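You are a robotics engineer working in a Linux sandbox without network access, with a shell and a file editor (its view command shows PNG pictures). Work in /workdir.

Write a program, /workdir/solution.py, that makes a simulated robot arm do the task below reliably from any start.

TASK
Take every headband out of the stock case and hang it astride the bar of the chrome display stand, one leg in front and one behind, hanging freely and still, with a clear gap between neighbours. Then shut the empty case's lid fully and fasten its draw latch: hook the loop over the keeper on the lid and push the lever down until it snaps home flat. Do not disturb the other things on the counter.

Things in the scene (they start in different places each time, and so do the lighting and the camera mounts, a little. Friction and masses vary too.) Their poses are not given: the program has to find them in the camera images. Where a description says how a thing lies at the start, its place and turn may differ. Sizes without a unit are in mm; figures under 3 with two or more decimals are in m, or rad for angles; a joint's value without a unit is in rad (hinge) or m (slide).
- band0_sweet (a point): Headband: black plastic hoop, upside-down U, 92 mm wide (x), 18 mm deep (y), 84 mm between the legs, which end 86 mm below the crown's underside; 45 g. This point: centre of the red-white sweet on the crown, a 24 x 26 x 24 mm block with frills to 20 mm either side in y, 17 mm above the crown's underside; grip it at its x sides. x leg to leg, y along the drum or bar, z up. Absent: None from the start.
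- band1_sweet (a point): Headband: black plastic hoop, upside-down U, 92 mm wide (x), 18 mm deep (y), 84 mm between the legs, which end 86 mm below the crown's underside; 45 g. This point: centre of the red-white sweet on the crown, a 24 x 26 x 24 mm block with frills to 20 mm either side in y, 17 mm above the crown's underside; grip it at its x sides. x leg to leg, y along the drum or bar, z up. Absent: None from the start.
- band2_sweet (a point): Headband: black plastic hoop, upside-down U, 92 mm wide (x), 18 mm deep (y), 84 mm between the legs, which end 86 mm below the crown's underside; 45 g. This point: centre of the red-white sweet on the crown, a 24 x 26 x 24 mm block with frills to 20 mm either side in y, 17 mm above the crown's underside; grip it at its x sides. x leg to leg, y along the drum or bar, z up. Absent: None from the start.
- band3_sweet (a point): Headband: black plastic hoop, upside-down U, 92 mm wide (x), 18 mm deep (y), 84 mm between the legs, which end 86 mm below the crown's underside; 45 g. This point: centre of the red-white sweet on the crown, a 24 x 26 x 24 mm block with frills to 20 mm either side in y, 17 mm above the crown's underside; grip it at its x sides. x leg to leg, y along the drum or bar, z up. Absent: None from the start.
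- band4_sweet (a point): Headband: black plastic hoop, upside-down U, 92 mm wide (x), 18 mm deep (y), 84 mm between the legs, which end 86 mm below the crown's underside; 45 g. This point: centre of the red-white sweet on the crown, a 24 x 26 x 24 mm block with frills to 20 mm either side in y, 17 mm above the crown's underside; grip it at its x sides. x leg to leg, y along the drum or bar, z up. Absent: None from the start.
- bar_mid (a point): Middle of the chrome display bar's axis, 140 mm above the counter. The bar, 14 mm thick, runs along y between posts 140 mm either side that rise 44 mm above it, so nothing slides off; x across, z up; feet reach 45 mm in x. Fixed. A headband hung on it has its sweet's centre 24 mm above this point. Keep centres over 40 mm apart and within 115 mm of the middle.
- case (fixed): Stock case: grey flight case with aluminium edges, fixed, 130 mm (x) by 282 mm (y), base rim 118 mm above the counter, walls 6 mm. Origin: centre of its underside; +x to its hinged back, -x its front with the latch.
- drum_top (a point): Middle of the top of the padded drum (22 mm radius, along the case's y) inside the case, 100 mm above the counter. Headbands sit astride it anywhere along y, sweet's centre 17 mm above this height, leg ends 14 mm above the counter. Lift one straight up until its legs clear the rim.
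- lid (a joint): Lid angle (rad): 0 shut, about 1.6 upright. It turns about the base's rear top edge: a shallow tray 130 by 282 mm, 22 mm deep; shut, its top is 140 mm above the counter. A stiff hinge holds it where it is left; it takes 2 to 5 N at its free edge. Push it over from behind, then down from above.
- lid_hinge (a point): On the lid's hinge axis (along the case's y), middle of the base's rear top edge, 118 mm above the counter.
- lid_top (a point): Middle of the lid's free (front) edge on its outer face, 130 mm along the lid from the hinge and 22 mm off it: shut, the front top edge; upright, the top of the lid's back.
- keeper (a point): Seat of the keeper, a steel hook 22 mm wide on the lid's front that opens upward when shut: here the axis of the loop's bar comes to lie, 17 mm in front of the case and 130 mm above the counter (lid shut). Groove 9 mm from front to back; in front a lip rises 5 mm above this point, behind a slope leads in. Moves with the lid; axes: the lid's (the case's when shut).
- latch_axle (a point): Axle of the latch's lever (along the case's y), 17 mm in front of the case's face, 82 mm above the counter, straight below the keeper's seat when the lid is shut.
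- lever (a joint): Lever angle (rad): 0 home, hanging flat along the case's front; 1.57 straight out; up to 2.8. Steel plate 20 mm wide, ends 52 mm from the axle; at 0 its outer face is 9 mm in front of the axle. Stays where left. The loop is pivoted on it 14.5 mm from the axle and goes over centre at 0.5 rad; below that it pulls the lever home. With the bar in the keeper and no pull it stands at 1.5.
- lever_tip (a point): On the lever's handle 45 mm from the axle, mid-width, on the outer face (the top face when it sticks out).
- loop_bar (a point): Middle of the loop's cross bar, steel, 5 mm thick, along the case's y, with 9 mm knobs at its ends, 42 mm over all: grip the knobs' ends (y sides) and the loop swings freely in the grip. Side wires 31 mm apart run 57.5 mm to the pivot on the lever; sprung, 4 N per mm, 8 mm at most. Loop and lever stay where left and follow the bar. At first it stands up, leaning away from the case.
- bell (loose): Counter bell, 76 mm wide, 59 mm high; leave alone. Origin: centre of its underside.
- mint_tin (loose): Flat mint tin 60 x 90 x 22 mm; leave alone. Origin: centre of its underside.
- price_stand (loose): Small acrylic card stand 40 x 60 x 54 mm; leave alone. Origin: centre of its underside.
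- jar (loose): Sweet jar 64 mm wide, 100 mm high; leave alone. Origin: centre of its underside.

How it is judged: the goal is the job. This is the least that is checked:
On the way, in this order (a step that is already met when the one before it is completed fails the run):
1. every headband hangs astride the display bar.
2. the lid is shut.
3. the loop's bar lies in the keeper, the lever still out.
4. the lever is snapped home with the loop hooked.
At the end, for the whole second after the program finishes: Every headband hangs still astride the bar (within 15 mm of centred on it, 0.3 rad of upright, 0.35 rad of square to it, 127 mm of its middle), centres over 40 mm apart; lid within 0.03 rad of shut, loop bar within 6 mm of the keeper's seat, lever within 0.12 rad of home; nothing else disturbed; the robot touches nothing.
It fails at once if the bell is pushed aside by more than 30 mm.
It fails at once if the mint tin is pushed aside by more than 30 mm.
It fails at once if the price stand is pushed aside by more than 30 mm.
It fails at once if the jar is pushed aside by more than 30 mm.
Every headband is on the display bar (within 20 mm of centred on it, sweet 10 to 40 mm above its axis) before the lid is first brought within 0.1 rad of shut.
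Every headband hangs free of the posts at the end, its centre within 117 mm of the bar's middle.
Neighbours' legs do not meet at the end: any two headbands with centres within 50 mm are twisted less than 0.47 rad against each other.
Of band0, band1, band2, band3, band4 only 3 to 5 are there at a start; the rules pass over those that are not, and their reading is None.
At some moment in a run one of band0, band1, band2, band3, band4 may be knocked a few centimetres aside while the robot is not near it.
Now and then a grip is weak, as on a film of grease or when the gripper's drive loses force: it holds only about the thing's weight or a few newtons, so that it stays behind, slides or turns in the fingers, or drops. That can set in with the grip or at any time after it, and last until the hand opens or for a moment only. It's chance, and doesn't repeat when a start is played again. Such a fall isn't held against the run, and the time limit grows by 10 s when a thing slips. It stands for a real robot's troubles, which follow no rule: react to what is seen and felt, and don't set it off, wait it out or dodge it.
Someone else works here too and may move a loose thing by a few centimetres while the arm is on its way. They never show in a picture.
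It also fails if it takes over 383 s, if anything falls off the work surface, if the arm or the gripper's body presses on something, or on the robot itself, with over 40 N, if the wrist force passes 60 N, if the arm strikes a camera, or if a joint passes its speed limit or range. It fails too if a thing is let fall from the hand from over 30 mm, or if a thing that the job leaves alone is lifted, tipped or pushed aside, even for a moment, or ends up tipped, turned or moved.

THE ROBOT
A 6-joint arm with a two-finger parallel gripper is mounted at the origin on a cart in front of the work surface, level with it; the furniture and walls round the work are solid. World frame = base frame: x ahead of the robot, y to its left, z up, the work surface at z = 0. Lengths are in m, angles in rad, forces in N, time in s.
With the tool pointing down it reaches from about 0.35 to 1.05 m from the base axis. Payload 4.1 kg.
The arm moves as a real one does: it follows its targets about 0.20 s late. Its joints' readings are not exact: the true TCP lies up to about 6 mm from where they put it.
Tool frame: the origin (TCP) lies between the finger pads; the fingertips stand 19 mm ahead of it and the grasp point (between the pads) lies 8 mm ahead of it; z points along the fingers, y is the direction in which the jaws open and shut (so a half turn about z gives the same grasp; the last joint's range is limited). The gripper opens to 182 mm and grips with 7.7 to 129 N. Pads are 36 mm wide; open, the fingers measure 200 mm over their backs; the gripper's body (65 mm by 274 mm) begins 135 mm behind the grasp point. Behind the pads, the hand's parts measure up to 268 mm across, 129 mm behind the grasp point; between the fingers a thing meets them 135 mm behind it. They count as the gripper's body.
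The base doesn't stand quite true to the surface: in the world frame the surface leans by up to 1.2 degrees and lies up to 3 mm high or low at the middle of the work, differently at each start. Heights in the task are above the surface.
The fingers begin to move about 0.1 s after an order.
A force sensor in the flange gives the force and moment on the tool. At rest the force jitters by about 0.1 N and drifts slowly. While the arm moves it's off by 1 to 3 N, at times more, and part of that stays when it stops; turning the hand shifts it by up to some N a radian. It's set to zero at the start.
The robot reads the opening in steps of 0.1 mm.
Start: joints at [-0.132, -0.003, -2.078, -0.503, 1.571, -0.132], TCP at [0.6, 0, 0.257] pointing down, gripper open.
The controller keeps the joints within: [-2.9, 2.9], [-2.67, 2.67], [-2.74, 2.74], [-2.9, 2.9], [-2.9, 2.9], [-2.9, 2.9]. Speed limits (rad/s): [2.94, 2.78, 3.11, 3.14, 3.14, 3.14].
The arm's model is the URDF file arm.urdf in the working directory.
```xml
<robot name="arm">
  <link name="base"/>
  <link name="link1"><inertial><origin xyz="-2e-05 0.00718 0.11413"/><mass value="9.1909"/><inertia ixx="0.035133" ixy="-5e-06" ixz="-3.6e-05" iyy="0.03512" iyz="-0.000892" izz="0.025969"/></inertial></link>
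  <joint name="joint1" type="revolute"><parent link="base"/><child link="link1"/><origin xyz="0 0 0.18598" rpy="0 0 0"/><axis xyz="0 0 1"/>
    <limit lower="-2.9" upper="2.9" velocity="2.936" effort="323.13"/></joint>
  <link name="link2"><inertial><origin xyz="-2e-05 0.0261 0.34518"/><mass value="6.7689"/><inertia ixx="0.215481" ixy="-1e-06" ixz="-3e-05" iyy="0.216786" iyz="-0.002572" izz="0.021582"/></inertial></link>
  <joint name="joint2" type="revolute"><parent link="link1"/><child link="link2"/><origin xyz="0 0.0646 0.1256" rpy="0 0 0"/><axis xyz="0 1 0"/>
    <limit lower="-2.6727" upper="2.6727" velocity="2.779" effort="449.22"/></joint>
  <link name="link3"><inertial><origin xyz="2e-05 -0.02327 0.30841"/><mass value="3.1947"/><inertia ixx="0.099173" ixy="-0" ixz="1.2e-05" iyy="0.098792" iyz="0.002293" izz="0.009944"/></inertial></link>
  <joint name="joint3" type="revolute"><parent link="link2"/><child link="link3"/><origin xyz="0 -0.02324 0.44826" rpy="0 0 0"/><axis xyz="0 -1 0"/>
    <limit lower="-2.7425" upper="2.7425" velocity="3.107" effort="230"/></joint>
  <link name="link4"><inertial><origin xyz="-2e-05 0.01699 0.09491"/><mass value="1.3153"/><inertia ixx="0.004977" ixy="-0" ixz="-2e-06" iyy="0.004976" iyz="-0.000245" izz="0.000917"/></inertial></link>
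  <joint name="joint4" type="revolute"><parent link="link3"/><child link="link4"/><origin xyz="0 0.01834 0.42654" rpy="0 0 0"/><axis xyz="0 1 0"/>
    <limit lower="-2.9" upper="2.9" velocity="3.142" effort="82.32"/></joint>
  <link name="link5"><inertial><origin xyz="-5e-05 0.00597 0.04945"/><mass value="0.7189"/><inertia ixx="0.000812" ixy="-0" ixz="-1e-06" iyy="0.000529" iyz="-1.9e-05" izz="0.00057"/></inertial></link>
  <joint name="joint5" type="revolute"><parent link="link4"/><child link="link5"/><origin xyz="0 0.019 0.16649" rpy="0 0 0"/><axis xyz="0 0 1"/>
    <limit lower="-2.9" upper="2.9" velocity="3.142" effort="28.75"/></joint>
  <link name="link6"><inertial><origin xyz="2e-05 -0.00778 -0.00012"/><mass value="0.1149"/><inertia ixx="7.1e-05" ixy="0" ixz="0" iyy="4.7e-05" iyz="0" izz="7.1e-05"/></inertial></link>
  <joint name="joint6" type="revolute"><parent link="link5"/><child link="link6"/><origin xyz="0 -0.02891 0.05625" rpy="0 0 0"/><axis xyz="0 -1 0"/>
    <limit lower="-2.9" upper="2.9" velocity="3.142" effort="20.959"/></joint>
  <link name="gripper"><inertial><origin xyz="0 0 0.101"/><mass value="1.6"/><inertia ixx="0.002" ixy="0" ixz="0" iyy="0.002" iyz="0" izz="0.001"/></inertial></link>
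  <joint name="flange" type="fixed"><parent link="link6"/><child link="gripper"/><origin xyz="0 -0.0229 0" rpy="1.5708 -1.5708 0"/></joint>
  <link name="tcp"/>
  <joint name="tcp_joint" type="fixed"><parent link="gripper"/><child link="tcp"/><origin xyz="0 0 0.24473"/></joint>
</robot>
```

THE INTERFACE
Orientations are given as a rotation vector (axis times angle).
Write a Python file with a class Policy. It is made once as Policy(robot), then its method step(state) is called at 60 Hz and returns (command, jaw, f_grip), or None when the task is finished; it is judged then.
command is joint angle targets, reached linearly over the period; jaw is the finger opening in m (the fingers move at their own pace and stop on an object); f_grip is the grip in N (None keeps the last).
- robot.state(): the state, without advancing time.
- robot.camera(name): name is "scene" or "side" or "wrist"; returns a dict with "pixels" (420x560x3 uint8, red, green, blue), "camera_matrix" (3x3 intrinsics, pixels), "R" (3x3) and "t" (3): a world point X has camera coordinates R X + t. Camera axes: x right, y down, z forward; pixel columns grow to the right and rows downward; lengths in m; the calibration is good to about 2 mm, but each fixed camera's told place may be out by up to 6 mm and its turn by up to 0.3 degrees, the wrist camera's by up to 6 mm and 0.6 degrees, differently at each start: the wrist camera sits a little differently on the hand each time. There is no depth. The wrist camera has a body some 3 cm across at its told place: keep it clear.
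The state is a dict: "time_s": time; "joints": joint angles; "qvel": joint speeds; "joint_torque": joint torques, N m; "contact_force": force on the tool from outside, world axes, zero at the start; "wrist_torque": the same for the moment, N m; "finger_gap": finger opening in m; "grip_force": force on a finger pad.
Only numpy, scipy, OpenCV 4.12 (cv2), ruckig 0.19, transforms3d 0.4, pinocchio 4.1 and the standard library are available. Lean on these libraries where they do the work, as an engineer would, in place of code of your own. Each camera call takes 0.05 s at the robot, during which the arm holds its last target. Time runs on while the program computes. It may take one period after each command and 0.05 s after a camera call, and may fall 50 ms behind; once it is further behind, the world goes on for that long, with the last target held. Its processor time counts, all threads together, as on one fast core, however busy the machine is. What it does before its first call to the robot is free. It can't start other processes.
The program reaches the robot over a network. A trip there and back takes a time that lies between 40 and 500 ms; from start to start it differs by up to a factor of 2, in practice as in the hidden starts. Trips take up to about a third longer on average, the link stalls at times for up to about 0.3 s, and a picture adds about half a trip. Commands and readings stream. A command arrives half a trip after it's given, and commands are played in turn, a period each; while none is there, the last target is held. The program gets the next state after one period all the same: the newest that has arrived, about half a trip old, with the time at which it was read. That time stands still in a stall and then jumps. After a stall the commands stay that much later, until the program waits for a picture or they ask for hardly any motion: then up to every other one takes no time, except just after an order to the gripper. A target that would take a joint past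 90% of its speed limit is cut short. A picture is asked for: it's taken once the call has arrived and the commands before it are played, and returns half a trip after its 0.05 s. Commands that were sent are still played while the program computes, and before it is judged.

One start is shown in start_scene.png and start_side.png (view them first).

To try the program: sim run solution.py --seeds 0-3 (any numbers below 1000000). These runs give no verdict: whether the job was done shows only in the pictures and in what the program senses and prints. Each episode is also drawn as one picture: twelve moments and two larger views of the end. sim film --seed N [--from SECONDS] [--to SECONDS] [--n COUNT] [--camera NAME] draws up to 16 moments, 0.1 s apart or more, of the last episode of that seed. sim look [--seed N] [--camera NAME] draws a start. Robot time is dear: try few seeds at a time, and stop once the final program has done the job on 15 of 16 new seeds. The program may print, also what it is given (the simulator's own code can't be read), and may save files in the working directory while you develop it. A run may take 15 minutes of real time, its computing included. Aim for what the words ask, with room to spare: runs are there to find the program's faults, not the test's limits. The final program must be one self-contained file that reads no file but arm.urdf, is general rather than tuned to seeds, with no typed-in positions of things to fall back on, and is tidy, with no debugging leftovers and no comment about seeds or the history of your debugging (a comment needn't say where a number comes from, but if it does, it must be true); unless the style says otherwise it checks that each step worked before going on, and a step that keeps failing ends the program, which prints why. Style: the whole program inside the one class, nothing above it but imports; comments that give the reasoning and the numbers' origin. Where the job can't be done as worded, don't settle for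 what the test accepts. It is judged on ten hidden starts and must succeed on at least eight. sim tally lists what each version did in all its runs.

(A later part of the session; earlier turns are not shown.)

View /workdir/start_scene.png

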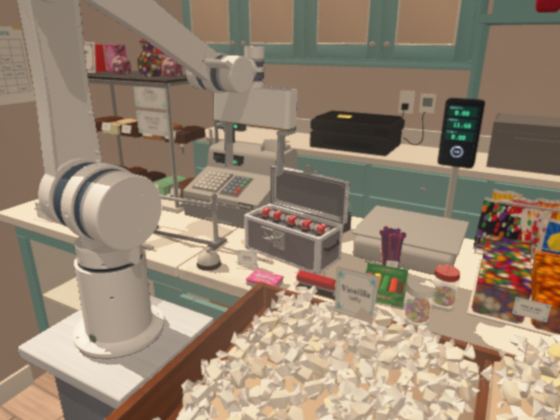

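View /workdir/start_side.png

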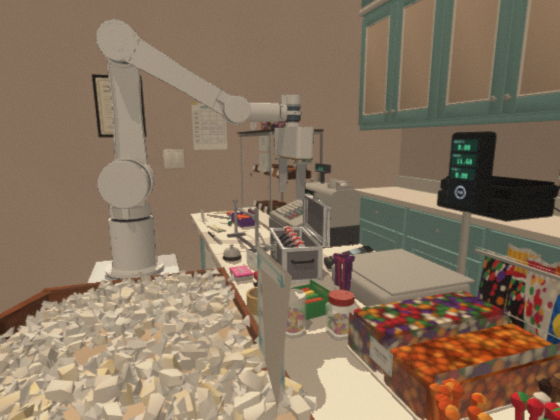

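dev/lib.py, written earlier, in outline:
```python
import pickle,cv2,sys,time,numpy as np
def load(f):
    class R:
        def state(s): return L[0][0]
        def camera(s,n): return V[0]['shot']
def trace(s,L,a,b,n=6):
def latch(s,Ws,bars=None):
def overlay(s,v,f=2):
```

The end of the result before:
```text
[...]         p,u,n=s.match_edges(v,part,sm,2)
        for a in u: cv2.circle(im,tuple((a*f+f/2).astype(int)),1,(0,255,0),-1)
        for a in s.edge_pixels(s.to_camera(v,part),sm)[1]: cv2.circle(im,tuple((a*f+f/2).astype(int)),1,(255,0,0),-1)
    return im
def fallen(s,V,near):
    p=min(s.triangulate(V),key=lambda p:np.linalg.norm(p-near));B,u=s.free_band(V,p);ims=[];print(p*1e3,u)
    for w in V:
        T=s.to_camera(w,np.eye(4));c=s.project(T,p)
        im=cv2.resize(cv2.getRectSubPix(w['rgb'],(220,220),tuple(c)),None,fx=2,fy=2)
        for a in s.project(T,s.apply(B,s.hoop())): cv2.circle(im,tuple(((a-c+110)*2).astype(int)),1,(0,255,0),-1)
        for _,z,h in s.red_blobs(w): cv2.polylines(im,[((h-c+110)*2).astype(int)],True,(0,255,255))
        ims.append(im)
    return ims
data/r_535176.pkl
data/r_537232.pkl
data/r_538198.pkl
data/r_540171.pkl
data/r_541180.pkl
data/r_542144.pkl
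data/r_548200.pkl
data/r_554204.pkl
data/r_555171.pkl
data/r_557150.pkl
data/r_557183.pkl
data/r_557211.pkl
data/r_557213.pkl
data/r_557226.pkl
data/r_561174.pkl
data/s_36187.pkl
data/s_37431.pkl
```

```bash
cd /workdir && cat > /tmp/a.py <<'EOF'
import sys;sys.path.insert(0,'dev')
from lib import *
s,W,L=load('data/r_537232.pkl')
print('seed25')
for st,q,j,w in [l for l in L if 144<=l[0]['time_s']<=148][::5]:
    s.q=q;s.state=st;C=np.linalg.inv(s.stand)
    print('%.2f'%st['time_s'],(C@s.target)[:3,3]*1e3,(C@s.reached)[:3,3]*1e3,(C@s.reached)[:3,2]*100,C[:3,:3]@st['contact_force'],C[:3,:3]@st['wrist_torque']*10,'%.1f %.1f'%(st['finger_gap']*1e3,st['grip_force']),w)
s,W,L=load('data/r_555171.pkl');print('seed24');trace(s,L,156,174,12)
print([(w['who'],round(w['t'])) for w in W])
Ws=[w for w in W if w['who']=='find_loop']
bars=[s.locate_loop(Ws[i:i+4],i==12) for i in range(0,len(Ws),4)];print(np.array(bars)*1e3)
mont(latch(s,Ws,bars),4)
s,W,L=load('data/r_542144.pkl');print('seed22');trace(s,L,82,96,15);print([(w['who'],round(w['t'])) for w in W])
EOF
python3 /tmp/a.py; cat dev/mont.py
```

View /workdir/data/m.png

```text
seed25
144.00 [  -0.  -104.   311.5] [   0.9 -110.5  316.4] [   0.2    0.1 -100. ] [1.1 0.4 0.6] [ 0.5 -0.  -0.1] 23.8 15.0 hang_all/transfer/hang/move/follow/glide
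144.07 [  -0.  -104.   309.1] [   1.  -107.3  315.3] [   0.2    0.1 -100. ] [ 0.4 -0.4 -0.2] [ 0.5 -0.2 -0.1] 23.8 15.0 hang_all/transfer/hang/move/follow/glide
144.16 [  -0.  -104.   303.9] [   1.1 -105.   314.6] [   0.2    0.1 -100. ] [-0.2  0.  -0.2] [ 0.6 -0.1 -0. ] 23.8 15.0 hang_all/transfer/hang/move/follow/glide
144.22 [  -0.  -104.   296.2] [   1.1 -104.   314.4] [   0.2    0.1 -100. ] [-0.4 -0.3 -0.3] [ 0.5 -0.1 -0.1] 23.8 15.0 hang_all/transfer/hang/move/follow/glide
144.29 [  -0.  -104.   286.8] [   1.4 -103.6  314.4] [   0.3    0.1 -100. ] [-0.2 -0.3 -0.3] [ 0.3 -0.1 -0. ] 23.8 15.0 hang_all/transfer/hang/move/follow/glide
144.36 [  -0.  -104.   276.9] [   1.9 -103.4  314.7] [   0.5    0.2 -100. ] [ 0.2 -0.1  0.9] [ 0.3 -0.3  0. ] 23.8 15.0 hang_all/transfer/hang/move/follow/glide
144.48 [  -0.  -104.   267.1] [   2.1 -103.3  311.3] [   0.6    0.2 -100. ] [ 0.8 -0.2  0.9] [ 0.1 -0.2 -0. ] 23.8 15.0 hang_all/transfer/hang/move/follow/glide
144.56 [  -0.  -104.   257.2] [   1.5 -103.5  306. ] [   0.4    0.2 -100. ] [ 1.  -0.7  0.9] [ 0.2  0.  -0.1] 23.8 15.0 hang_all/transfer/hang/move/follow/glide
144.66 [  -0.  -104.   247.3] [   0.8 -103.6  296.6] [   0.2    0.1 -100. ] [ 0.9 -0.6  1. ] [ 0.1 -0.1 -0. ] 23.8 15.0 hang_all/transfer/hang/move/follow/glide
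144.69 [  -0.  -104.   237.4] [   0.7 -103.6  292.9] [   0.2    0.1 -100. ] [ 1.  -0.1  0.9] [ 0.1  0.  -0. ] 23.8 15.0 hang_all/transfer/hang/move/follow/glide
144.82 [  -0.  -104.   227.5] [   0.1 -103.6  278.3] [   0.     0.1 -100. ] [1.5 0.7 0.9] [ 0.  -0.1 -0.1] 23.8 15.0 hang_all/transfer/hang/move/follow/glide
144.88 [  -0.  -104.   217.6] [   0.  -103.6  270.4] [  -0.     0.1 -100. ] [0.  1.7 0.4] [ 0.1 -0.2 -0. ] 23.8 15.0 hang_all/transfer/hang/move/follow/glide
144.99 [  -0.  -104.   208.3] [  -0.  -103.6  257.6] [  -0.     0.1 -100. ] [ 0.5 -0.5  0.4] [ 0.2 -0.2  0. ] 23.8 15.0 hang_all/transfer/hang/move/follow/glide
145.03 [  -0.  -104.   200.5] [  -0.1 -103.5  252.7] [  -0.1    0.1 -100. ] [ 0.8 -0.9  0.6] [ 0.2 -0.2 -0.1] 23.8 15.0 hang_all/transfer/hang/move/follow/glide
145.15 [  -0.  -104.   195.4] [  -0.1 -103.5  238.9] [  -0.1    0.1 -100. ] [ 0.9 -0.7  0. ] [ 0.  -0.1  0. ] 23.8 15.0 hang_all/transfer/hang/move/follow/glide
145.23 [  -0. -104.  193.] [  -0.2 -103.4  229. ] [  -0.1    0.1 -100. ] [ 0.5  0.4 -0.5] [ 0.  -0.  -0.1] 23.8 15.0 hang_all/transfer/hang/move/follow/glide
145.32 [  -0.  -104.   192.3] [  -0.4 -103.4  219.2] [  -0.1    0.  -100. ] [-0.3  0.4 -1.1] [ 0.2 -0.2  0. ] 23.8 15.0 hang_all/transfer/hang/move/follow/glide
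145.40 [  -0.  -104.   192.2] [  -0.8 -103.5  210.5] [  -0.2    0.  -100. ] [ 0.  -0.2 -1. ] [ 0.  0. -0.] 23.8 15.0 hang_all/transfer/hang/approach/move/follow/glide
145.47 [  -0. -104.  192.] [  -0.7 -103.4  204.2] [  -0.2    0.  -100. ] [ 0.5  0.4 -0.3] [-0.  -0.3  0. ] 23.8 15.0 hang_all/transfer/hang/approach/move/follow/glide
145.54 [  -0.  -104.   191.1] [  -0.7 -103.4  199.4] [  -0.2    0.  -100. ] [ 0.4 -0.  -0.3] [ 0.  -0.3  0. ] 23.8 15.0 hang_all/transfer/hang/approach/move/follow/glide
145.63 [  -0.  -104.   189.6] [  -0.8 -103.4  194.8] [  -0.2    0.  -100. ] [ 0.3 -0.2 -0.6] [ 0.  -0.1  0. ] 23.8 15.0 hang_all/transfer/hang/approach/move/follow/glide
145.74 [  -0. -104.  188.] [  -0.6 -103.3  192.8] [  -0.1    0.  -100. ] [ 0.2 -0.2 -0.8] [ 0.1 -0.1 -0. ] 23.8 15.0 hang_all/transfer/hang/approach/move/follow/glide
145.82 [  -0.  -104.   186.4] [  -0.2 -103.2  192.7] [   0.     0.1 -100. ] [ 0.8  0.1 -0.1] [ 0.2 -0.2 -0.1] 23.8 15.0 hang_all/transfer/hang/approach/move/follow/glide
145.89 [  -0.  -104.   184.7] [   0.1 -103.2  192.5] [   0.1    0.1 -100. ] [ 0.4 -0.2  0. ] [ 0.1 -0.1 -0.1] 23.8 15.0 hang_all/transfer/hang/approach/move/follow/glide
145.97 [  -0.  -104.   183.1] [   0.1 -103.2  191.8] [   0.1    0.1 -100. ] [ 0.  -0.1 -0.2] [ 0.1 -0.1 -0.1] 23.8 15.0 hang_all/transfer/hang/approach/move/follow/glide
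146.07 [  -0.  -104.   181.4] [   0.1 -103.2  190.3] [   0.1    0.1 -100. ] [ 0.2 -0.   0.2] [-0.  -0.2  0. ] 23.8 15.0 hang_all/transfer/hang/approach/move/follow/glide
146.16 [  -0.  -104.   179.8] [  -0.1 -103.2  188.3] [   0.     0.1 -100. ] [ 0.2 -0.7  0.2] [ 0.2  0.  -0. ] 23.8 15.0 hang_all/transfer/hang/approach/move/follow/glide
146.24 [   0.  -103.2  190.2] [   1.1 -102.9  188. ] [   0.4    0.2 -100. ] [-6.5 -1.3 20.1] [-2.4 22.2 -0.1] 23.8 15.1 hang_all/transfer/hang/approach/settle/wait
146.31 [   0.  -103.2  190.2] [   2.  -102.7  187.8] [   0.6    0.2 -100. ] [-6.3 -1.7 24.1] [-5.5 20.3  0. ] 23.8 15.2 hang_all/transfer/hang/approach/settle
146.40 [   0.  -103.2  190.2] [   3.  -102.5  187.1] [   0.9    0.3 -100. ] [-3.9 -3.5 28.9] [-10.5  14.1  -0.2] 23.9 15.7 hang_all/transfer/hang/approach/settle
146.49 [   0.  -103.2  190.2] [   3.8 -102.3  186.5] [   1.1    0.3 -100. ] [-0.8 -4.8 33.7] [-13.5   4.5  -0.2] 24.0 16.1 hang_all/transfer/hang/approach/settle
146.53 [   0.  -103.2  190.2] [   3.8 -102.3  186.5] [   1.1    0.3 -100. ] [-0.8 -4.4 33. ] [-12.9   3.8  -0.2] 24.0 16.0 hang_all/transfer/hang/approach/settle
146.61 [   0.  -103.2  190.2] [   3.2 -102.5  186.7] [   1.     0.3 -100. ] [ 9.5 -0.5 18.6] [ -0.8 -29.   -0.2] 24.0 15.0 hang_all/transfer/hang/approach/settle
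146.69 [   0.  -103.2  190.2] [   1.6 -102.8  186.9] [   0.7    0.2 -100. ] [ 7.1  0.6 14.9] [  3.4 -23.8  -0. ] 24.0 14.9 hang_all/transfer/hang/approach/settle
146.82 [   0.  -103.2  190.2] [   0.5 -103.1  187. ] [   0.4    0.2 -100. ] [ 7.1  0.9 14.5] [  2.7 -21.2   0. ] 24.0 14.9 hang_all/transfer/hang/approach/settle
146.91 [   0.  -103.2  190.2] [   0.3 -103.1  187. ] [   0.4    0.2 -100. ] [ 7.3  0.7 15.2] [  2.8 -21.7   0.1] 24.0 14.9 hang_all/transfer/hang/approach/settle
147.00 [   0.  -103.2  190.2] [   0.3 -103.1  187. ] [   0.4    0.2 -100. ] [ 7.4  0.6 15.6] [  2.9 -21.9  -0.1] 24.0 14.9 hang_all/transfer/hang/approach/settle
147.07 [   0.  -103.2  190.2] [   0.3 -103.1  187. ] [   0.4    0.2 -100. ] [ 7.2  0.7 15.8] [  2.9 -22.    0. ] 24.0 14.9 hang_all/transfer/hang/approach/settle
147.15 [   0.  -103.2  190.2] [   0.2 -103.1  187. ] [   0.4    0.2 -100. ] [ 7.5  0.7 15.6] [  2.9 -22.6  -0. ] 24.0 14.9 hang_all/transfer/hang/approach/settle
147.19 [   0.  -103.2  190.2] [   0.2 -103.1  187. ] [   0.4    0.2 -100. ] [ 7.4  0.8 15.6] [  3.1 -22.6  -0. ] 24.0 14.9 hang_all/transfer/hang/approach/settle
147.32 [   0.  -103.2  190.2] [   0.2 -103.1  187. ] [   0.4    0.2 -100. ] [ 7.5  0.9 15.6] [  3.  -22.7   0.1] 24.0 14.9 hang_all/transfer/hang/approach/settle
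147.38 [   0.  -103.2  190.2] [   0.3 -103.1  187. ] [   0.4    0.2 -100. ] [ 7.7  1.  15.6] [  3.  -22.8  -0.1] 24.0 14.9 hang_all/transfer/hang/approach/settle
147.48 [   0.  -103.2  190.2] [   0.3 -103.1  187. ] [   0.4    0.2 -100. ] [ 7.7  0.9 15.5] [  2.9 -22.7  -0. ] 24.0 14.9 hang_all/transfer/hang/release
147.57 [   0.  -103.2  190.2] [   0.2 -103.1  187. ] [   0.4    0.2 -100. ] [ 7.5  0.7 15.5] [  3.1 -22.8  -0. ] 24.0 14.9 hang_all/transfer/hang/release
147.64 [   0.  -103.2  190.2] [   0.2 -103.1  187. ] [   0.4    0.2 -100. ] [ 7.4  0.6 15.5] [  3.  -22.8  -0. ] 24.0 14.9 hang_all/transfer/hang/release
147.74 [   0.  -103.2  190.2] [   0.2 -103.1  187. ] [   0.4    0.2 -100. ] [ 7.6  0.7 15.5] [  3.  -22.7  -0. ] 24.0 14.9 hang_all/transfer/hang/release
147.82 [   0.  -103.2  190.2] [  -0.2 -103.2  186.6] [   0.2    0.1 -100. ] [0.5 0.6 2.6] [ 1.1 -0.7  0. ] 24.4 0.2 hang_all/transfer/hang/release
147.92 [   0.  -103.2  190.2] [  -1.8 -103.6  185.4] [  -0.3    0.  -100. ] [ 0.8 -0.1  0.3] [ 0.1 -0.  -0. ] 27.6 0.0 hang_all/transfer/hang/release
147.97 [   0.  -103.2  190.2] [  -2.3 -103.7  184.9] [  -0.5   -0.  -100. ] [0.7 0.3 0.1] [ 0.1 -0.2  0.1] 30.2 0.0 hang_all/transfer/hang/release/open_to
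seed24
156.01 [-132.5   -0.   170.8] [-132.5    0.   178.3] [-0.3  0.1  0.5] 60.1 0.0 fasten_latch/hook_loop/move/follow/glide
156.21 [-132.5   -0.   164.9] [-132.2   -0.1  176.7] [0.  0.2 0.2] 60.1 0.0 fasten_latch/hook_loop/move/follow/glide
156.40 [-132.5   -0.   159. ] [-132.6    0.   171.3] [0.2 0.7 0. ] 60.1 0.0 fasten_latch/hook_loop/move/follow/glide
156.56 [-132.5    0.   153. ] [-132.6    0.1  166.6] [-0.1  0.5 -0.3] 60.1 0.0 fasten_latch/hook_loop/move/follow/glide
156.78 [-132.5    0.   147.1] [-132.5    0.   160.3] [-0.5  0.6  0.7] 60.1 0.0 fasten_latch/hook_loop/move/follow/glide
157.01 [-132.5    0.   141.1] [-132.5    0.   153.6] [-0.2  0.5  0.7] 60.1 0.0 fasten_latch/hook_loop/move/follow/glide
157.18 [-132.5    0.   136.2] [-132.5    0.   148.4] [-0.   0.7  0.5] 60.1 0.0 fasten_latch/hook_loop/move/follow/glide
157.37 [-132.5    0.   135.7] [-132.5    0.   143. ] [-0.5 -0.1 -0.3] 60.1 0.0 fasten_latch/hook_loop/approach/move/follow/glide
157.60 [-131.5    0.   136.6] [-132.8    0.2  136.8] [-0.4  0.2 -0.1] 60.1 0.0 fasten_latch/hook_loop/approach/move/follow/glide
157.81 [-129.7    0.   138.2] [-132.5    0.1  135.8] [-0.3  0.3  0.3] 60.1 0.0 fasten_latch/hook_loop/approach/move/follow/glide
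158.00 [-127.9    0.   139.7] [-132.4    0.5  135.8] [-0.3  0.3  0.4] 60.1 0.0 fasten_latch/hook_loop/approach/move/follow/glide
158.21 [-127.     0.   140.5] [-132.2    1.4  135.7] [-0.1  0.5 -0.3] 60.1 0.0 fasten_latch/hook_loop/approach/move/follow/glide
158.41 [-127.     0.   140.5] [-128.8    0.5  138.7] [-0.5 -0.1  0.1] 60.1 0.0 fasten_latch/hook_loop/approach/move/follow/glide
158.58 [-127.     0.   140.5] [-127.4    0.2  139.9] [-0.   0.3 -0.1] 60.1 0.0 fasten_latch/hook_loop/approach/move/follow/glide
158.81 [-127.     0.   140.5] [-127.2    0.1  140.1] [-0.3  0.1 -0.1] 60.1 0.0 fasten_latch/hook_loop/approach/move/follow/glide
158.96 [-127.     0.   140.5] [-127.1    0.1  140.2] [-0.1  0.3 -0.2] 60.1 0.0 fasten_latch/hook_loop/wait
159.21 [-127.     0.   140.5] [-127.1    0.1  140.2] [-0.3  0.3 -0.1] 60.1 0.0 fasten_latch/hook_loop/close
159.40 [-127.     0.   140.5] [-127.1    0.1  140.2] [-0.3  0.2 -0. ] 58.2 0.0 fasten_latch/hook_loop/close
159.60 [-127.     0.   140.5] [-127.1    0.1  140.2] [-0.4 -0.2 -0.3] 41.8 11.8 fasten_latch/hook_loop/close
159.81 [-127.     0.   140.5] [-127.1    0.1  140.2] [-0.5 -0.5 -0.1] 41.8 12.0 fasten_latch/hook_loop/close
160.00 [-127.     0.   140.5] [-127.1    0.   140.2] [-0.5 -0.5 -0.3] 41.8 12.0 fasten_latch/hook_loop/wait
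160.21 [-126.9   -0.   140.5] [-127.1    0.1  140.2] [-0.5 -0.3 -0.1] 41.8 12.0 fasten_latch/hook_loop/follow/glide
160.40 [-125.4   -0.   141.7] [-127.1    0.1  140.2] [-0.3 -0.2 -0.2] 41.8 12.0 fasten_latch/hook_loop/follow/glide
160.62 [-122.1   -0.   143.8] [-127.1    0.1  140.2] [-0.4 -0.4 -0. ] 41.8 12.0 fasten_latch/hook_loop/follow/glide
160.76 [-118.7   -0.   145.8] [-126.6   -0.1  140.6] [-1.5  1.8 -1. ] 41.8 12.0 fasten_latch/hook_loop/follow/glide
161.01 [-115.2   -0.   147.6] [-122.8    0.1  143.7] [-1.  -0.6 -2.8] 41.8 12.0 fasten_latch/hook_loop/follow/glide
161.19 [-111.9   -0.   148.9] [-119.4   -0.   146.5] [-0.7  1.9 -3.5] 41.8 12.0 fasten_latch/hook_loop/follow/glide
161.19 [-110.9   -0.   149.3] [-119.4   -0.   146.5] [-0.7  1.9 -3.5] 41.8 12.0 fasten_latch/hook_loop/follow/glide
161.61 [-110.6   -0.   149.4] [-113.6   -0.1  148.5] [-2.1  0.7 -1.2] 41.8 12.0 fasten_latch/hook_loop/follow/glide
161.79 [-107.8   -0.   150.3] [-112.5   -0.1  148.8] [-2.2  0.3 -1.7] 41.8 12.0 fasten_latch/hook_loop/follow/glide
162.01 [-104.    -0.   151.4] [-111.    -0.1  149.3] [-2.2 -0.4 -1. ] 41.8 12.0 fasten_latch/hook_loop/follow/glide
162.16 [-100.1   -0.   152.2] [-110.3   -0.   149.5] [-2.4 -1.2 -1.2] 41.8 12.0 fasten_latch/hook_loop/follow/glide
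162.40 [-96.2  -0.  152.7] [-106.7   -0.   150.7] [-1.9 -1.3 -1.1] 41.8 12.0 fasten_latch/hook_loop/follow/glide
162.61 [-92.4  -0.  153. ] [-102.7   -0.   151.6] [-2.2 -0.9 -1.3] 41.8 12.0 fasten_latch/hook_loop/follow/glide
162.82 [-90.9  -0.  153. ] [-98.7  -0.  152.3] [-1.9 -1.2 -1.3] 41.8 12.0 fasten_latch/hook_loop/follow/glide
163.01 [-90.9  -0.  153. ] [-94.9   0.  152.8] [-2.3 -0.6 -0.8] 41.8 12.0 fasten_latch/hook_loop/settle/wait
163.18 [-90.9  -0.  153. ] [-92.2   0.  152.9] [-2.  -0.8 -1.7] 41.8 12.0 fasten_latch/hook_loop/settle/wait
163.41 [-90.9  -0.  153. ] [-91.1   0.  152.9] [-2.1 -1.1 -1.3] 41.8 12.0 fasten_latch/hook_loop/settle/wait
163.61 [-90.9  -0.  151.5] [-91.   0. 153.] [-2.1 -1.1 -1.4] 41.8 12.0 fasten_latch/hook_loop/take_up/move/follow/glide
163.80 [-90.9  -0.  150.5] [-91.   0. 153.] [-2.  -1.2 -1.4] 41.8 12.0 fasten_latch/hook_loop/take_up/settle/wait
163.97 [-90.9  -0.  150.5] [-91.3   0.1 151.9] [-1.8 -3.5  2.4] 41.8 12.0 fasten_latch/hook_loop/take_up/settle/wait
164.20 [-90.9  -0.  150.5] [-90.7  -0.1 150.8] [-1.6  0.5  1.4] 41.8 12.0 fasten_latch/hook_loop/take_up/settle/wait
164.41 [-90.9  -0.  150.5] [-90.1  -0.3 151.2] [-1.8  5.  -0.6] 41.8 12.0 fasten_latch/hook_loop/take_up/settle
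164.60 [-90.9  -0.  150.5] [-90.   -0.4 151.3] [-2.   6.2 -1.2] 41.8 12.0 fasten_latch/hook_loop/take_up/settle
164.82 [-90.9  -0.  150.5] [-90.   -0.4 151.3] [-1.9  6.1 -1.4] 41.8 12.0 fasten_latch/hook_loop/take_up/settle
164.96 [-90.9  -0.  150.5] [-90.   -0.4 151.4] [-1.9  5.9 -1.4] 41.8 12.0 fasten_latch/hook_loop/take_up/settle
165.18 [-90.9  -0.  150.5] [-90.   -0.4 151.3] [-1.8  6.1 -1.5] 41.8 12.0 fasten_latch/hook_loop/take_up/settle
165.41 [-90.9  -0.  150.5] [-90.   -0.4 151.4] [-1.9  5.8 -1.4] 41.8 12.0 fasten_latch/hook_loop/take_up/settle
165.59 [-90.9  -0.  150.1] [-90.   -0.4 151.3] [-1.9  5.9 -1.2] 41.8 12.0 fasten_latch/hook_loop/take_up/move/follow/glide
165.81 [-90.9  -0.  148. ] [-90.   -0.4 151.3] [-2.   5.8 -1.5] 41.8 12.0 fasten_latch/hook_loop/take_up/move/follow/glide
165.99 [-90.9  -0.  148. ] [-89.6  -0.5 151.3] [-1.8  7.6 -1. ] 41.8 12.0 fasten_latch/hook_loop/take_up/settle/wait
166.19 [-90.9  -0.  148. ] [-88.6  -1.  150.4] [-1.1  9.8  1.7] 41.8 12.0 fasten_latch/hook_loop/take_up/settle/wait
166.41 [-90.9  -0.  148. ] [-88.3  -1.  150.4] [-0.8  9.3  1.7] 41.8 12.0 fasten_latch/hook_loop/take_up/settle
166.58 [-90.9  -0.  148. ] [-88.3  -1.  150.4] [-0.8  9.7  1.5] 41.8 12.0 fasten_latch/hook_loop/take_up/settle
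166.81 [-90.9  -0.  148. ] [-88.3  -1.  150.4] [-0.8  9.3  1.8] 41.8 12.0 fasten_latch/hook_loop/take_up/settle
166.97 [-90.9  -0.  148. ] [-88.3  -1.  150.4] [-0.9  9.4  1.6] 41.8 12.0 fasten_latch/hook_loop/take_up/settle
167.21 [-90.9  -0.  148. ] [-88.3  -1.  150.4] [-0.8  9.4  1.8] 41.8 12.0 fasten_latch/hook_loop/take_up/settle
167.42 [-90.9  -0.  148. ] [-88.3  -1.  150.4] [-0.8  9.3  1.7] 41.8 12.0 fasten_latch/hook_loop/take_up/settle
167.61 [-90.9  -0.  148. ] [-88.3  -1.  150.4] [-0.9  9.3  1.8] 41.8 12.0 fasten_latch/hook_loop/approach/move/follow/glide
167.79 [-90.9  -0.  147.6] [-88.3  -1.  150.4] [-0.9  9.2  1.8] 41.8 12.0 fasten_latch/hook_loop/approach/move/follow/glide
168.00 [-90.9  -0.  146.7] [-88.3  -1.  150.4] [-0.9  9.2  1.8] 41.8 12.0 fasten_latch/hook_loop/approach/move/follow/glide
168.21 [-91.   -0.  145.7] [-88.   -1.1 150.3] [-1.1  9.9  1.5] 41.8 12.0 fasten_latch/hook_loop/approach/move/follow/glide
168.39 [-91.   -0.  144.7] [-87.5  -1.2 150. ] [-0.7 10.1  1.8] 41.8 12.0 fasten_latch/hook_loop/approach/move/follow/glide
168.61 [-91.   -0.  143.7] [-87.2  -1.3 149.3] [-0.6  9.5  2.3] 41.8 12.0 fasten_latch/hook_loop/approach/move/follow/glide
168.79 [-91.   -0.  142.7] [-87.4  -1.2 148.1] [-0.9  8.   1.8] 41.8 12.0 fasten_latch/hook_loop/approach/move/follow/glide
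168.93 [-91.   -0.  141.7] [-87.5  -1.2 147.4] [-1.2  8.3  2.2] 41.8 12.0 fasten_latch/hook_loop/approach/move/follow/glide
169.19 [-91.  -0. 141.] [-87.5  -1.2 146.1] [-0.6  8.   1.8] 41.8 12.0 fasten_latch/hook_loop/approach/move/follow/glide
169.41 [-87.4  -1.3 147.4] [-87.4  -1.3 145.4] [-7.7 12.5 13.4] 41.8 12.0 fasten_latch/hook_loop/approach/move/follow/glide
169.50 [-87.4  -1.3 147.4] [-87.2  -1.3 145.3] [-12.1  11.3  18.1] 41.8 12.0 fasten_latch/hook_loop/approach/settle
169.80 [-87.4  -1.3 147.4] [-86.9  -1.2 145. ] [-14.3   7.   19.8] 41.8 12.0 fasten_latch/hook_loop/approach/settle
169.99 [-87.4  -1.3 147.4] [-87.1  -1.1 145.1] [-5.1  3.9 10.6] 41.8 12.0 fasten_latch/hook_loop/approach/settle
170.21 [-87.4  -1.3 147.4] [-87.2  -1.1 145.1] [-3.8  3.5  9.5] 41.8 12.0 fasten_latch/hook_loop/approach/settle
170.39 [-87.4  -1.3 147.4] [-87.2  -1.1 145.1] [-3.7  3.5  9.4] 41.8 12.0 fasten_latch/hook_loop/approach/settle
170.62 [-87.4  -1.3 147.4] [-87.2  -1.1 145.1] [-3.7  3.5  9.5] 41.8 12.0 fasten_latch/hook_loop/approach/settle
170.79 [-87.4  -1.3 147.4] [-87.2  -1.1 145.1] [-3.9  3.4  9.5] 41.8 12.0 fasten_latch/hook_loop/open_to
170.99 [-87.4  -1.3 147.4] [-87.2  -1.  145.1] [-1.9  2.7  4.6] 42.2 2.2 fasten_latch/hook_loop/open_to
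171.22 [-87.4  -1.3 147.8] [-88.4  -0.4 144.8] [-0.2  0.3  0.1] 59.7 0.0 fasten_latch/hook_loop/take_up/move/follow/glide
171.41 [-87.8  -1.3 149.9] [-87.3  -1.  147.1] [-0.4  0.5  0.2] 59.9 0.0 fasten_latch/hook_loop/take_up/move/follow/glide
171.61 [-87.8  -1.3 149.9] [-87.5  -0.9 147.8] [-0.1  0.7 -0.4] 60.1 0.0 fasten_latch/hook_loop/take_up/settle/wait
171.80 [-87.8  -1.3 149.9] [-87.4  -0.8 149.8] [0.1 0.2 0.3] 60.1 0.0 fasten_latch/hook_loop/take_up/settle/wait
172.02 [-87.8  -1.3 149.9] [-87.6  -0.8 150. ] [0.2 0.3 0.1] 60.1 0.0 fasten_latch/hook_loop/move/follow/glide
172.20 [-88.5  -1.3 154.1] [-87.6  -0.7 149.9] [-0.1  0.3  0.1] 60.1 0.0 fasten_latch/hook_loop/move/follow/glide
172.41 [-90.4  -1.3 165.6] [-87.8  -0.6 149.8] [ 0.2  0.3 -0.4] 60.1 0.0 fasten_latch/hook_loop/move/follow/glide
172.58 [-92.1  -1.3 176. ] [-88.6  -0.1 152.2] [-0.7  0.2 -0.7] 60.1 0.0 fasten_latch/hook_loop/move/follow/glide
172.79 [-92.4  -1.3 177.5] [-89.2   0.3 162.6] [-0.3  0.1 -0.2] 60.1 0.0 fasten_latch/find_loop/rise/move/follow/glide
173.01 [-92.4  -1.3 183.3] [-91.1  -1.2 174.3] [ 0.1  0.6 -0.5] 60.1 0.0 fasten_latch/find_loop/rise/move/follow/glide
173.21 [-92.4  -1.3 199.3] [-92.2  -1.5 177.6] [-0.2 -0.2 -0.7] 60.1 0.0 fasten_latch/find_loop/rise/move/follow/glide
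173.38 [-92.4  -1.3 209.4] [-93.3  -1.  180.9] [-0.4  0.4 -0.9] 60.1 0.0 fasten_latch/find_loop/rise/move/follow/glide
173.62 [-92.6  -1.5 210. ] [-92.1  -1.6 199.1] [-0.2  0.8 -0.3] 60.1 0.0 fasten_latch/find_loop/look/travel/follow/glide
173.79 [-102.5   -9.1  210.9] [-91.4  -1.5 208.9] [0.2 0.5 0.5] 60.1 0.0 fasten_latch/find_loop/look/travel/follow/glide
[('survey', 2), ('survey', 5), ('survey', 7), ('survey', 10), ('survey', 13), ('survey', 16), ('survey', 20), ('survey', 23), ('next_in_case', 26), ('hang_all', 32), ('transfer', 37), ('hang', 40), ('hang', 49), ('next_in_case', 52), ('hang_all', 57), ('transfer', 63), ('hang', 66), ('hang', 73), ('next_in_case', 76), ('hang_all', 82), ('transfer', 87), ('hang', 90), ('hang', 98), ('next_in_case', 101), ('hang_all', 107), ('transfer', 112), ('hang', 115), ('hang', 123), ('tidy_bar', 125), ('tidy_bar', 127), ('stock_in_case', 130), ('find_loop', 146), ('find_loop', 148), ('find_loop', 151), ('find_loop', 153), ('find_loop', 175), ('find_loop', 177), ('find_loop', 180), ('find_loop', 182), ('find_loop', 204), ('find_loop', 207), ('find_loop', 209), ('find_loop', 211), ('find_loop', 231), ('find_loop', 233), ('find_loop', 235), ('find_loop', 238), ('tidy_bar', 242), ('tidy_bar', 244)]
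[[-119.     0.   130.5]
 [ -80.5    0.   135.2]
 [ -82.8    0.   131.2]
 [ -85.     0.   129.2]]
seed22
82.01 [  -0.1 -105.5  128.3] [   0.1 -105.2  128.5] [ 2.  -0.3  0.6] 24.1 0.9 hang_all/transfer/take/close
82.26 [  -0.1 -105.5  128.3] [   0.1 -105.2  128.3] [ 2.  -0.3  0.5] 24.1 0.9 hang_all/transfer/take/close
82.52 [  -0.1 -105.5  128.3] [  -0.  -105.1  127.9] [ 2.4 -0.4  0.7] 24.0 0.9 hang_all/transfer/take/close
82.77 [  -0.1 -105.5  128.3] [  -0.1 -105.1  127.8] [ 2.4 -0.3  0.5] 24.0 0.9 hang_all/transfer/take/close
83.02 [  -0.1 -105.5  128.3] [  -0.1 -105.1  127.9] [ 2.4 -0.4  0.6] 24.0 0.9 hang_all/transfer/take/close
83.27 [  -0.1 -105.5  128.3] [  -0.  -105.1  127.9] [ 2.2 -0.4  0.5] 24.0 0.9 hang_all/transfer/take/close
83.51 [  -0.1 -105.5  128.3] [  -0.1 -105.1  127.8] [ 2.3 -0.4  0.5] 24.0 0.9 hang_all/transfer/take/close
83.77 [  -0.1 -105.5  128.3] [  -0.  -105.1  127.9] [ 2.2 -0.4  0.6] 24.0 0.9 hang_all/transfer/take/close
84.00 [  -0.1 -105.5  128.3] [  -0.1 -105.1  127.8] [ 2.4 -0.5  0.4] 24.0 0.9 hang_all/transfer/take/close
84.59 [  -0.1 -105.5  130.4] [  -0.1 -105.1  127.8] [ 2.3 -0.4  0.6] 24.0 0.9 hang_all/transfer/lift_out/take_up/move/follow/glide
84.80 [  -0.1 -105.5  130.8] [  -0.  -105.1  127.9] [ 2.3 -0.5  0.6] 24.0 0.9 hang_all/transfer/lift_out/take_up/settle/wait
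85.08 [  -0.1 -105.5  130.8] [  -0.2 -105.   128.2] [ 2.2 -0.3  0.4] 24.0 0.8 hang_all/transfer/lift_out/take_up/settle/wait
85.34 [  -0.1 -105.5  130.8] [  -0.6 -104.8  129.7] [ 2.  -0.9  0.6] 24.0 0.9 hang_all/transfer/lift_out/take_up/settle
85.58 [  -0.1 -105.5  130.8] [  -0.8 -104.7  129.9] [ 2.2 -0.5  0.3] 24.0 0.9 hang_all/transfer/lift_out/take_up/settle
85.84 [  -0.1 -105.5  130.8] [  -0.9 -104.7  129.9] [ 2.2 -0.7  0.6] 24.0 0.9 hang_all/transfer/lift_out/take_up/settle
86.09 [  -0.1 -105.5  130.8] [  -0.9 -104.7  129.9] [ 2.2 -0.6  0.6] 24.0 0.9 hang_all/transfer/lift_out/take_up/settle
86.35 [  -0.1 -105.5  130.8] [  -0.9 -104.7  129.9] [ 2.  -0.9  0.6] 24.0 0.9 hang_all/transfer/lift_out/take_up/settle
86.58 [  -0.1 -105.5  131.7] [  -0.9 -104.7  129.9] [ 2.3 -0.6  0.6] 24.0 0.9 hang_all/transfer/lift_out/move/follow/glide
86.84 [  -0.1 -105.5  139. ] [   0.2 -105.3  130.9] [ 1.9 -0.5 -0.2] 24.3 0.9 hang_all/transfer/lift_out/move/follow/glide
87.09 [  -0.1 -105.5  140.5] [  -0.  -105.2  135. ] [ 2.2 -0.8  0.3] 24.2 0.9 hang_all/transfer/lift_out/move/follow/glide
87.29 [   0.2 -105.5  152.7] [   0.3 -105.4  139.7] [ 2.3 -0.4  0.2] 24.2 0.9 hang_all/transfer/lift_out/move/follow/glide
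87.58 [   0.5 -105.4  169.4] [  -0.7 -104.9  143.2] [ 2.6 -1.  -1.2] 23.9 15.0 hang_all/transfer/lift_out/move/follow/glide
87.83 [   0.6 -105.4  173.3] [  -0.5 -108.5  159.3] [ 1.3 -0.9 -0.4] 23.9 15.0 hang_all/transfer/lift_out/rise/move/follow/glide
88.06 [   0.6 -105.4  183.8] [   0.5 -109.3  172.5] [ 2.2 -0.8 -0.2] 23.9 15.0 hang_all/transfer/lift_out/rise/move/follow/glide
88.33 [   0.6 -105.4  217.8] [  -0.3 -105.4  174.4] [ 1.9 -0.5 -1.2] 23.9 15.0 hang_all/transfer/lift_out/rise/move/follow/glide
88.59 [   0.6 -105.4  255.1] [   0.3 -105.1  197.8] [ 1.6 -0.1 -0.1] 23.9 15.0 hang_all/transfer/lift_out/rise/move/follow/glide
88.84 [   0.6 -105.4  292.3] [   1.  -105.4  234.6] [ 2.  -0.6 -0.4] 23.9 15.0 hang_all/transfer/lift_out/rise/move/follow/glide
89.07 [   0.6 -105.4  317.1] [   0.8 -105.3  267. ] [ 2.3 -0.7 -0.8] 23.9 15.0 hang_all/transfer/lift_out/rise/move/follow/glide
89.68 [   0.6 -105.4  319.6] [   0.6 -105.2  318.6] [ 2.3 -0.5 -0.1] 23.9 15.0 hang_all/transfer/lift_out/move/follow/glide
89.94 [   0.6 -105.4  310.2] [   0.3 -105.6  318.9] [ 2.2 -0.3 -0.2] 23.9 15.0 hang_all/transfer/lift_out/move/follow/glide
90.16 [   0.6 -105.4  290.3] [   0.4 -105.6  319. ] [ 2.3 -0.6 -0.2] 23.9 15.0 hang_all/transfer/lift_out/move/follow/glide
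90.44 [   0.6 -105.4  270.4] [   2.  -106.5  308.4] [ 1.9 -0.3  1. ] 23.9 15.0 hang_all/transfer/lift_out/move/follow/glide
90.70 [   0.6 -105.4  250.4] [   0.6 -105.5  282.4] [ 3.4 -0.9  0.1] 23.9 15.0 hang_all/transfer/lift_out/move/follow/glide
90.94 [   0.6 -105.4  230.5] [   0.7 -105.4  262.9] [ 2.2 -1.3  0.6] 23.9 15.0 hang_all/transfer/lift_out/move/follow/glide
91.20 [   0.6 -105.4  210.5] [   0.7 -105.2  242.2] [ 2.2 -0.4  0.2] 23.9 15.0 hang_all/transfer/lift_out/move/follow/glide
91.43 [   0.6 -105.4  190.5] [   0.8 -105.1  223.5] [ 1.8 -0.4  0.9] 23.9 15.0 hang_all/transfer/lift_out/move/follow/glide
91.68 [   0.6 -105.4  174.2] [   0.9 -105.   205.4] [ 1.6 -0.2  1.3] 23.9 15.0 hang_all/transfer/lift_out/move/follow/glide
91.95 [   0.6 -105.4  172.8] [   0.8 -104.8  184.3] [2.2 0.7 0.2] 23.9 15.0 hang_all/transfer/lift_out/approach/move/follow/glide
92.19 [   0.5 -105.5  166.4] [   0.5 -104.5  173.5] [ 2.5 -0.4  0.1] 23.9 15.0 hang_all/transfer/lift_out/approach/move/follow/glide
92.45 [   0.3 -105.5  159. ] [   1.5 -104.6  171.5] [ 2.  -0.1  0.9] 23.9 15.0 hang_all/transfer/lift_out/approach/move/follow/glide
92.67 [   0.1 -105.5  151.6] [   0.7 -104.5  164.5] [ 2.7 -0.1  0.5] 23.9 15.0 hang_all/transfer/lift_out/approach/move/follow/glide
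92.95 [  -0.  -105.5  144.2] [   0.2 -105.5  156.1] [ 2.4 -0.5  0.5] 23.9 15.0 hang_all/transfer/lift_out/approach/move/follow/glide
93.18 [  -0.1 -105.5  140.3] [   0.1 -105.5  149.4] [ 2.3 -0.1  0. ] 23.9 15.0 hang_all/transfer/lift_out/approach/move/follow/glide
93.45 [  -0.1 -105.5  141.5] [  -0.3 -105.5  142. ] [-2.3  1.7 12.4] 23.9 15.1 hang_all/transfer/lift_out/approach/move/follow/glide
93.70 [  -0.2 -105.5  144. ] [   0.6 -106.2  141.5] [-3.9  2.1 15.5] 23.9 15.4 hang_all/transfer/lift_out/approach/settle
93.95 [  -0.2 -105.5  144. ] [   0.3 -106.   141.4] [ 2.7 -1.2 18.6] 23.9 15.3 hang_all/transfer/lift_out/approach/settle
94.19 [  -0.2 -105.5  144. ] [  -0.2 -105.8  141.4] [ 3.8 -1.2 17. ] 23.9 15.1 hang_all/transfer/lift_out/approach/settle
94.43 [  -0.2 -105.5  144. ] [  -0.2 -105.7  141.3] [ 4.2 -1.3 16.9] 23.9 15.1 hang_all/transfer/lift_out/approach/settle
94.67 [  -0.2 -105.5  144. ] [  -0.2 -105.7  141.3] [ 4.2 -1.4 16.8] 23.9 15.1 hang_all/transfer/lift_out/approach/settle
94.93 [  -0.2 -105.5  144. ] [  -0.2 -105.7  141.4] [ 4.1 -1.3 16.8] 23.9 15.1 hang_all/transfer/open_to
95.21 [  -0.2 -105.5  144. ] [  -2.2 -104.6  139.4] [ 2.3  0.2 -0.2] 44.5 0.0 hang_all/transfer/rise/move/follow/glide
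95.42 [  -0.2 -105.5  151.4] [  -2.6 -104.3  140.8] [ 2.5 -0.4  0.1] 46.0 0.0 hang_all/transfer/rise/move/follow/glide
95.69 [  -0.2 -105.5  183.4] [  -0.9 -105.4  144. ] [ 2.7 -0.1 -0.2] 46.0 0.0 hang_all/transfer/rise/move/follow/glide
95.95 [  -0.2 -105.5  220.6] [  -1.  -105.4  159.8] [ 3.3  0.4 -1.4] 46.0 0.0 hang_all/transfer/rise/move/follow/glide
[('survey', 2), ('survey', 5), ('survey', 7), ('survey', 11), ('survey', 13), ('survey', 16), ('survey', 20), ('survey', 22), ('next_in_case', 26), ('hang_all', 31), ('transfer', 37), ('hang', 40), ('hang', 48), ('next_in_case', 51), ('hang_all', 56), ('transfer', 61), ('hang', 65), ('hang', 73), ('next_in_case', 77), ('hang_all', 84), ('transfer', 89), ('find_fallen', 99), ('find_fallen', 101), ('find_fallen', 103), ('find_fallen', 105), ('find_fallen', 107), ('next_in_case', 111), ('hang_all', 116), ('transfer', 122), ('hang', 125), ('hang', 132), ('tidy_bar', 134), ('tidy_bar', 136), ('stock_in_case', 139), ('find_loop', 156), ('find_loop', 158), ('find_loop', 160), ('find_loop', 162), ('find_loop', 183), ('find_loop', 185), ('find_loop', 187), ('find_loop', 189), ('find_loop', 210), ('find_loop', 212), ('find_loop', 214), ('find_loop', 216), ('tidy_bar', 220), ('tidy_bar', 222)]
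import sys,pickle,cv2,numpy as np
def mont(ims,n=3,out='data/m.png'):
    ims=list(ims)
    while len(ims)%n: ims.append(ims[0]*0)
    cv2.imwrite(out,np.vstack([np.hstack(ims[i:i+n]) for i in range(0,len(ims),n)])[:,:,::-1])
if __name__=='__main__':
    v=pickle.load(open(sys.argv[1],'rb'))[0]
    mont([v[i]['pixels'] for i in eval(sys.argv[2])])
```

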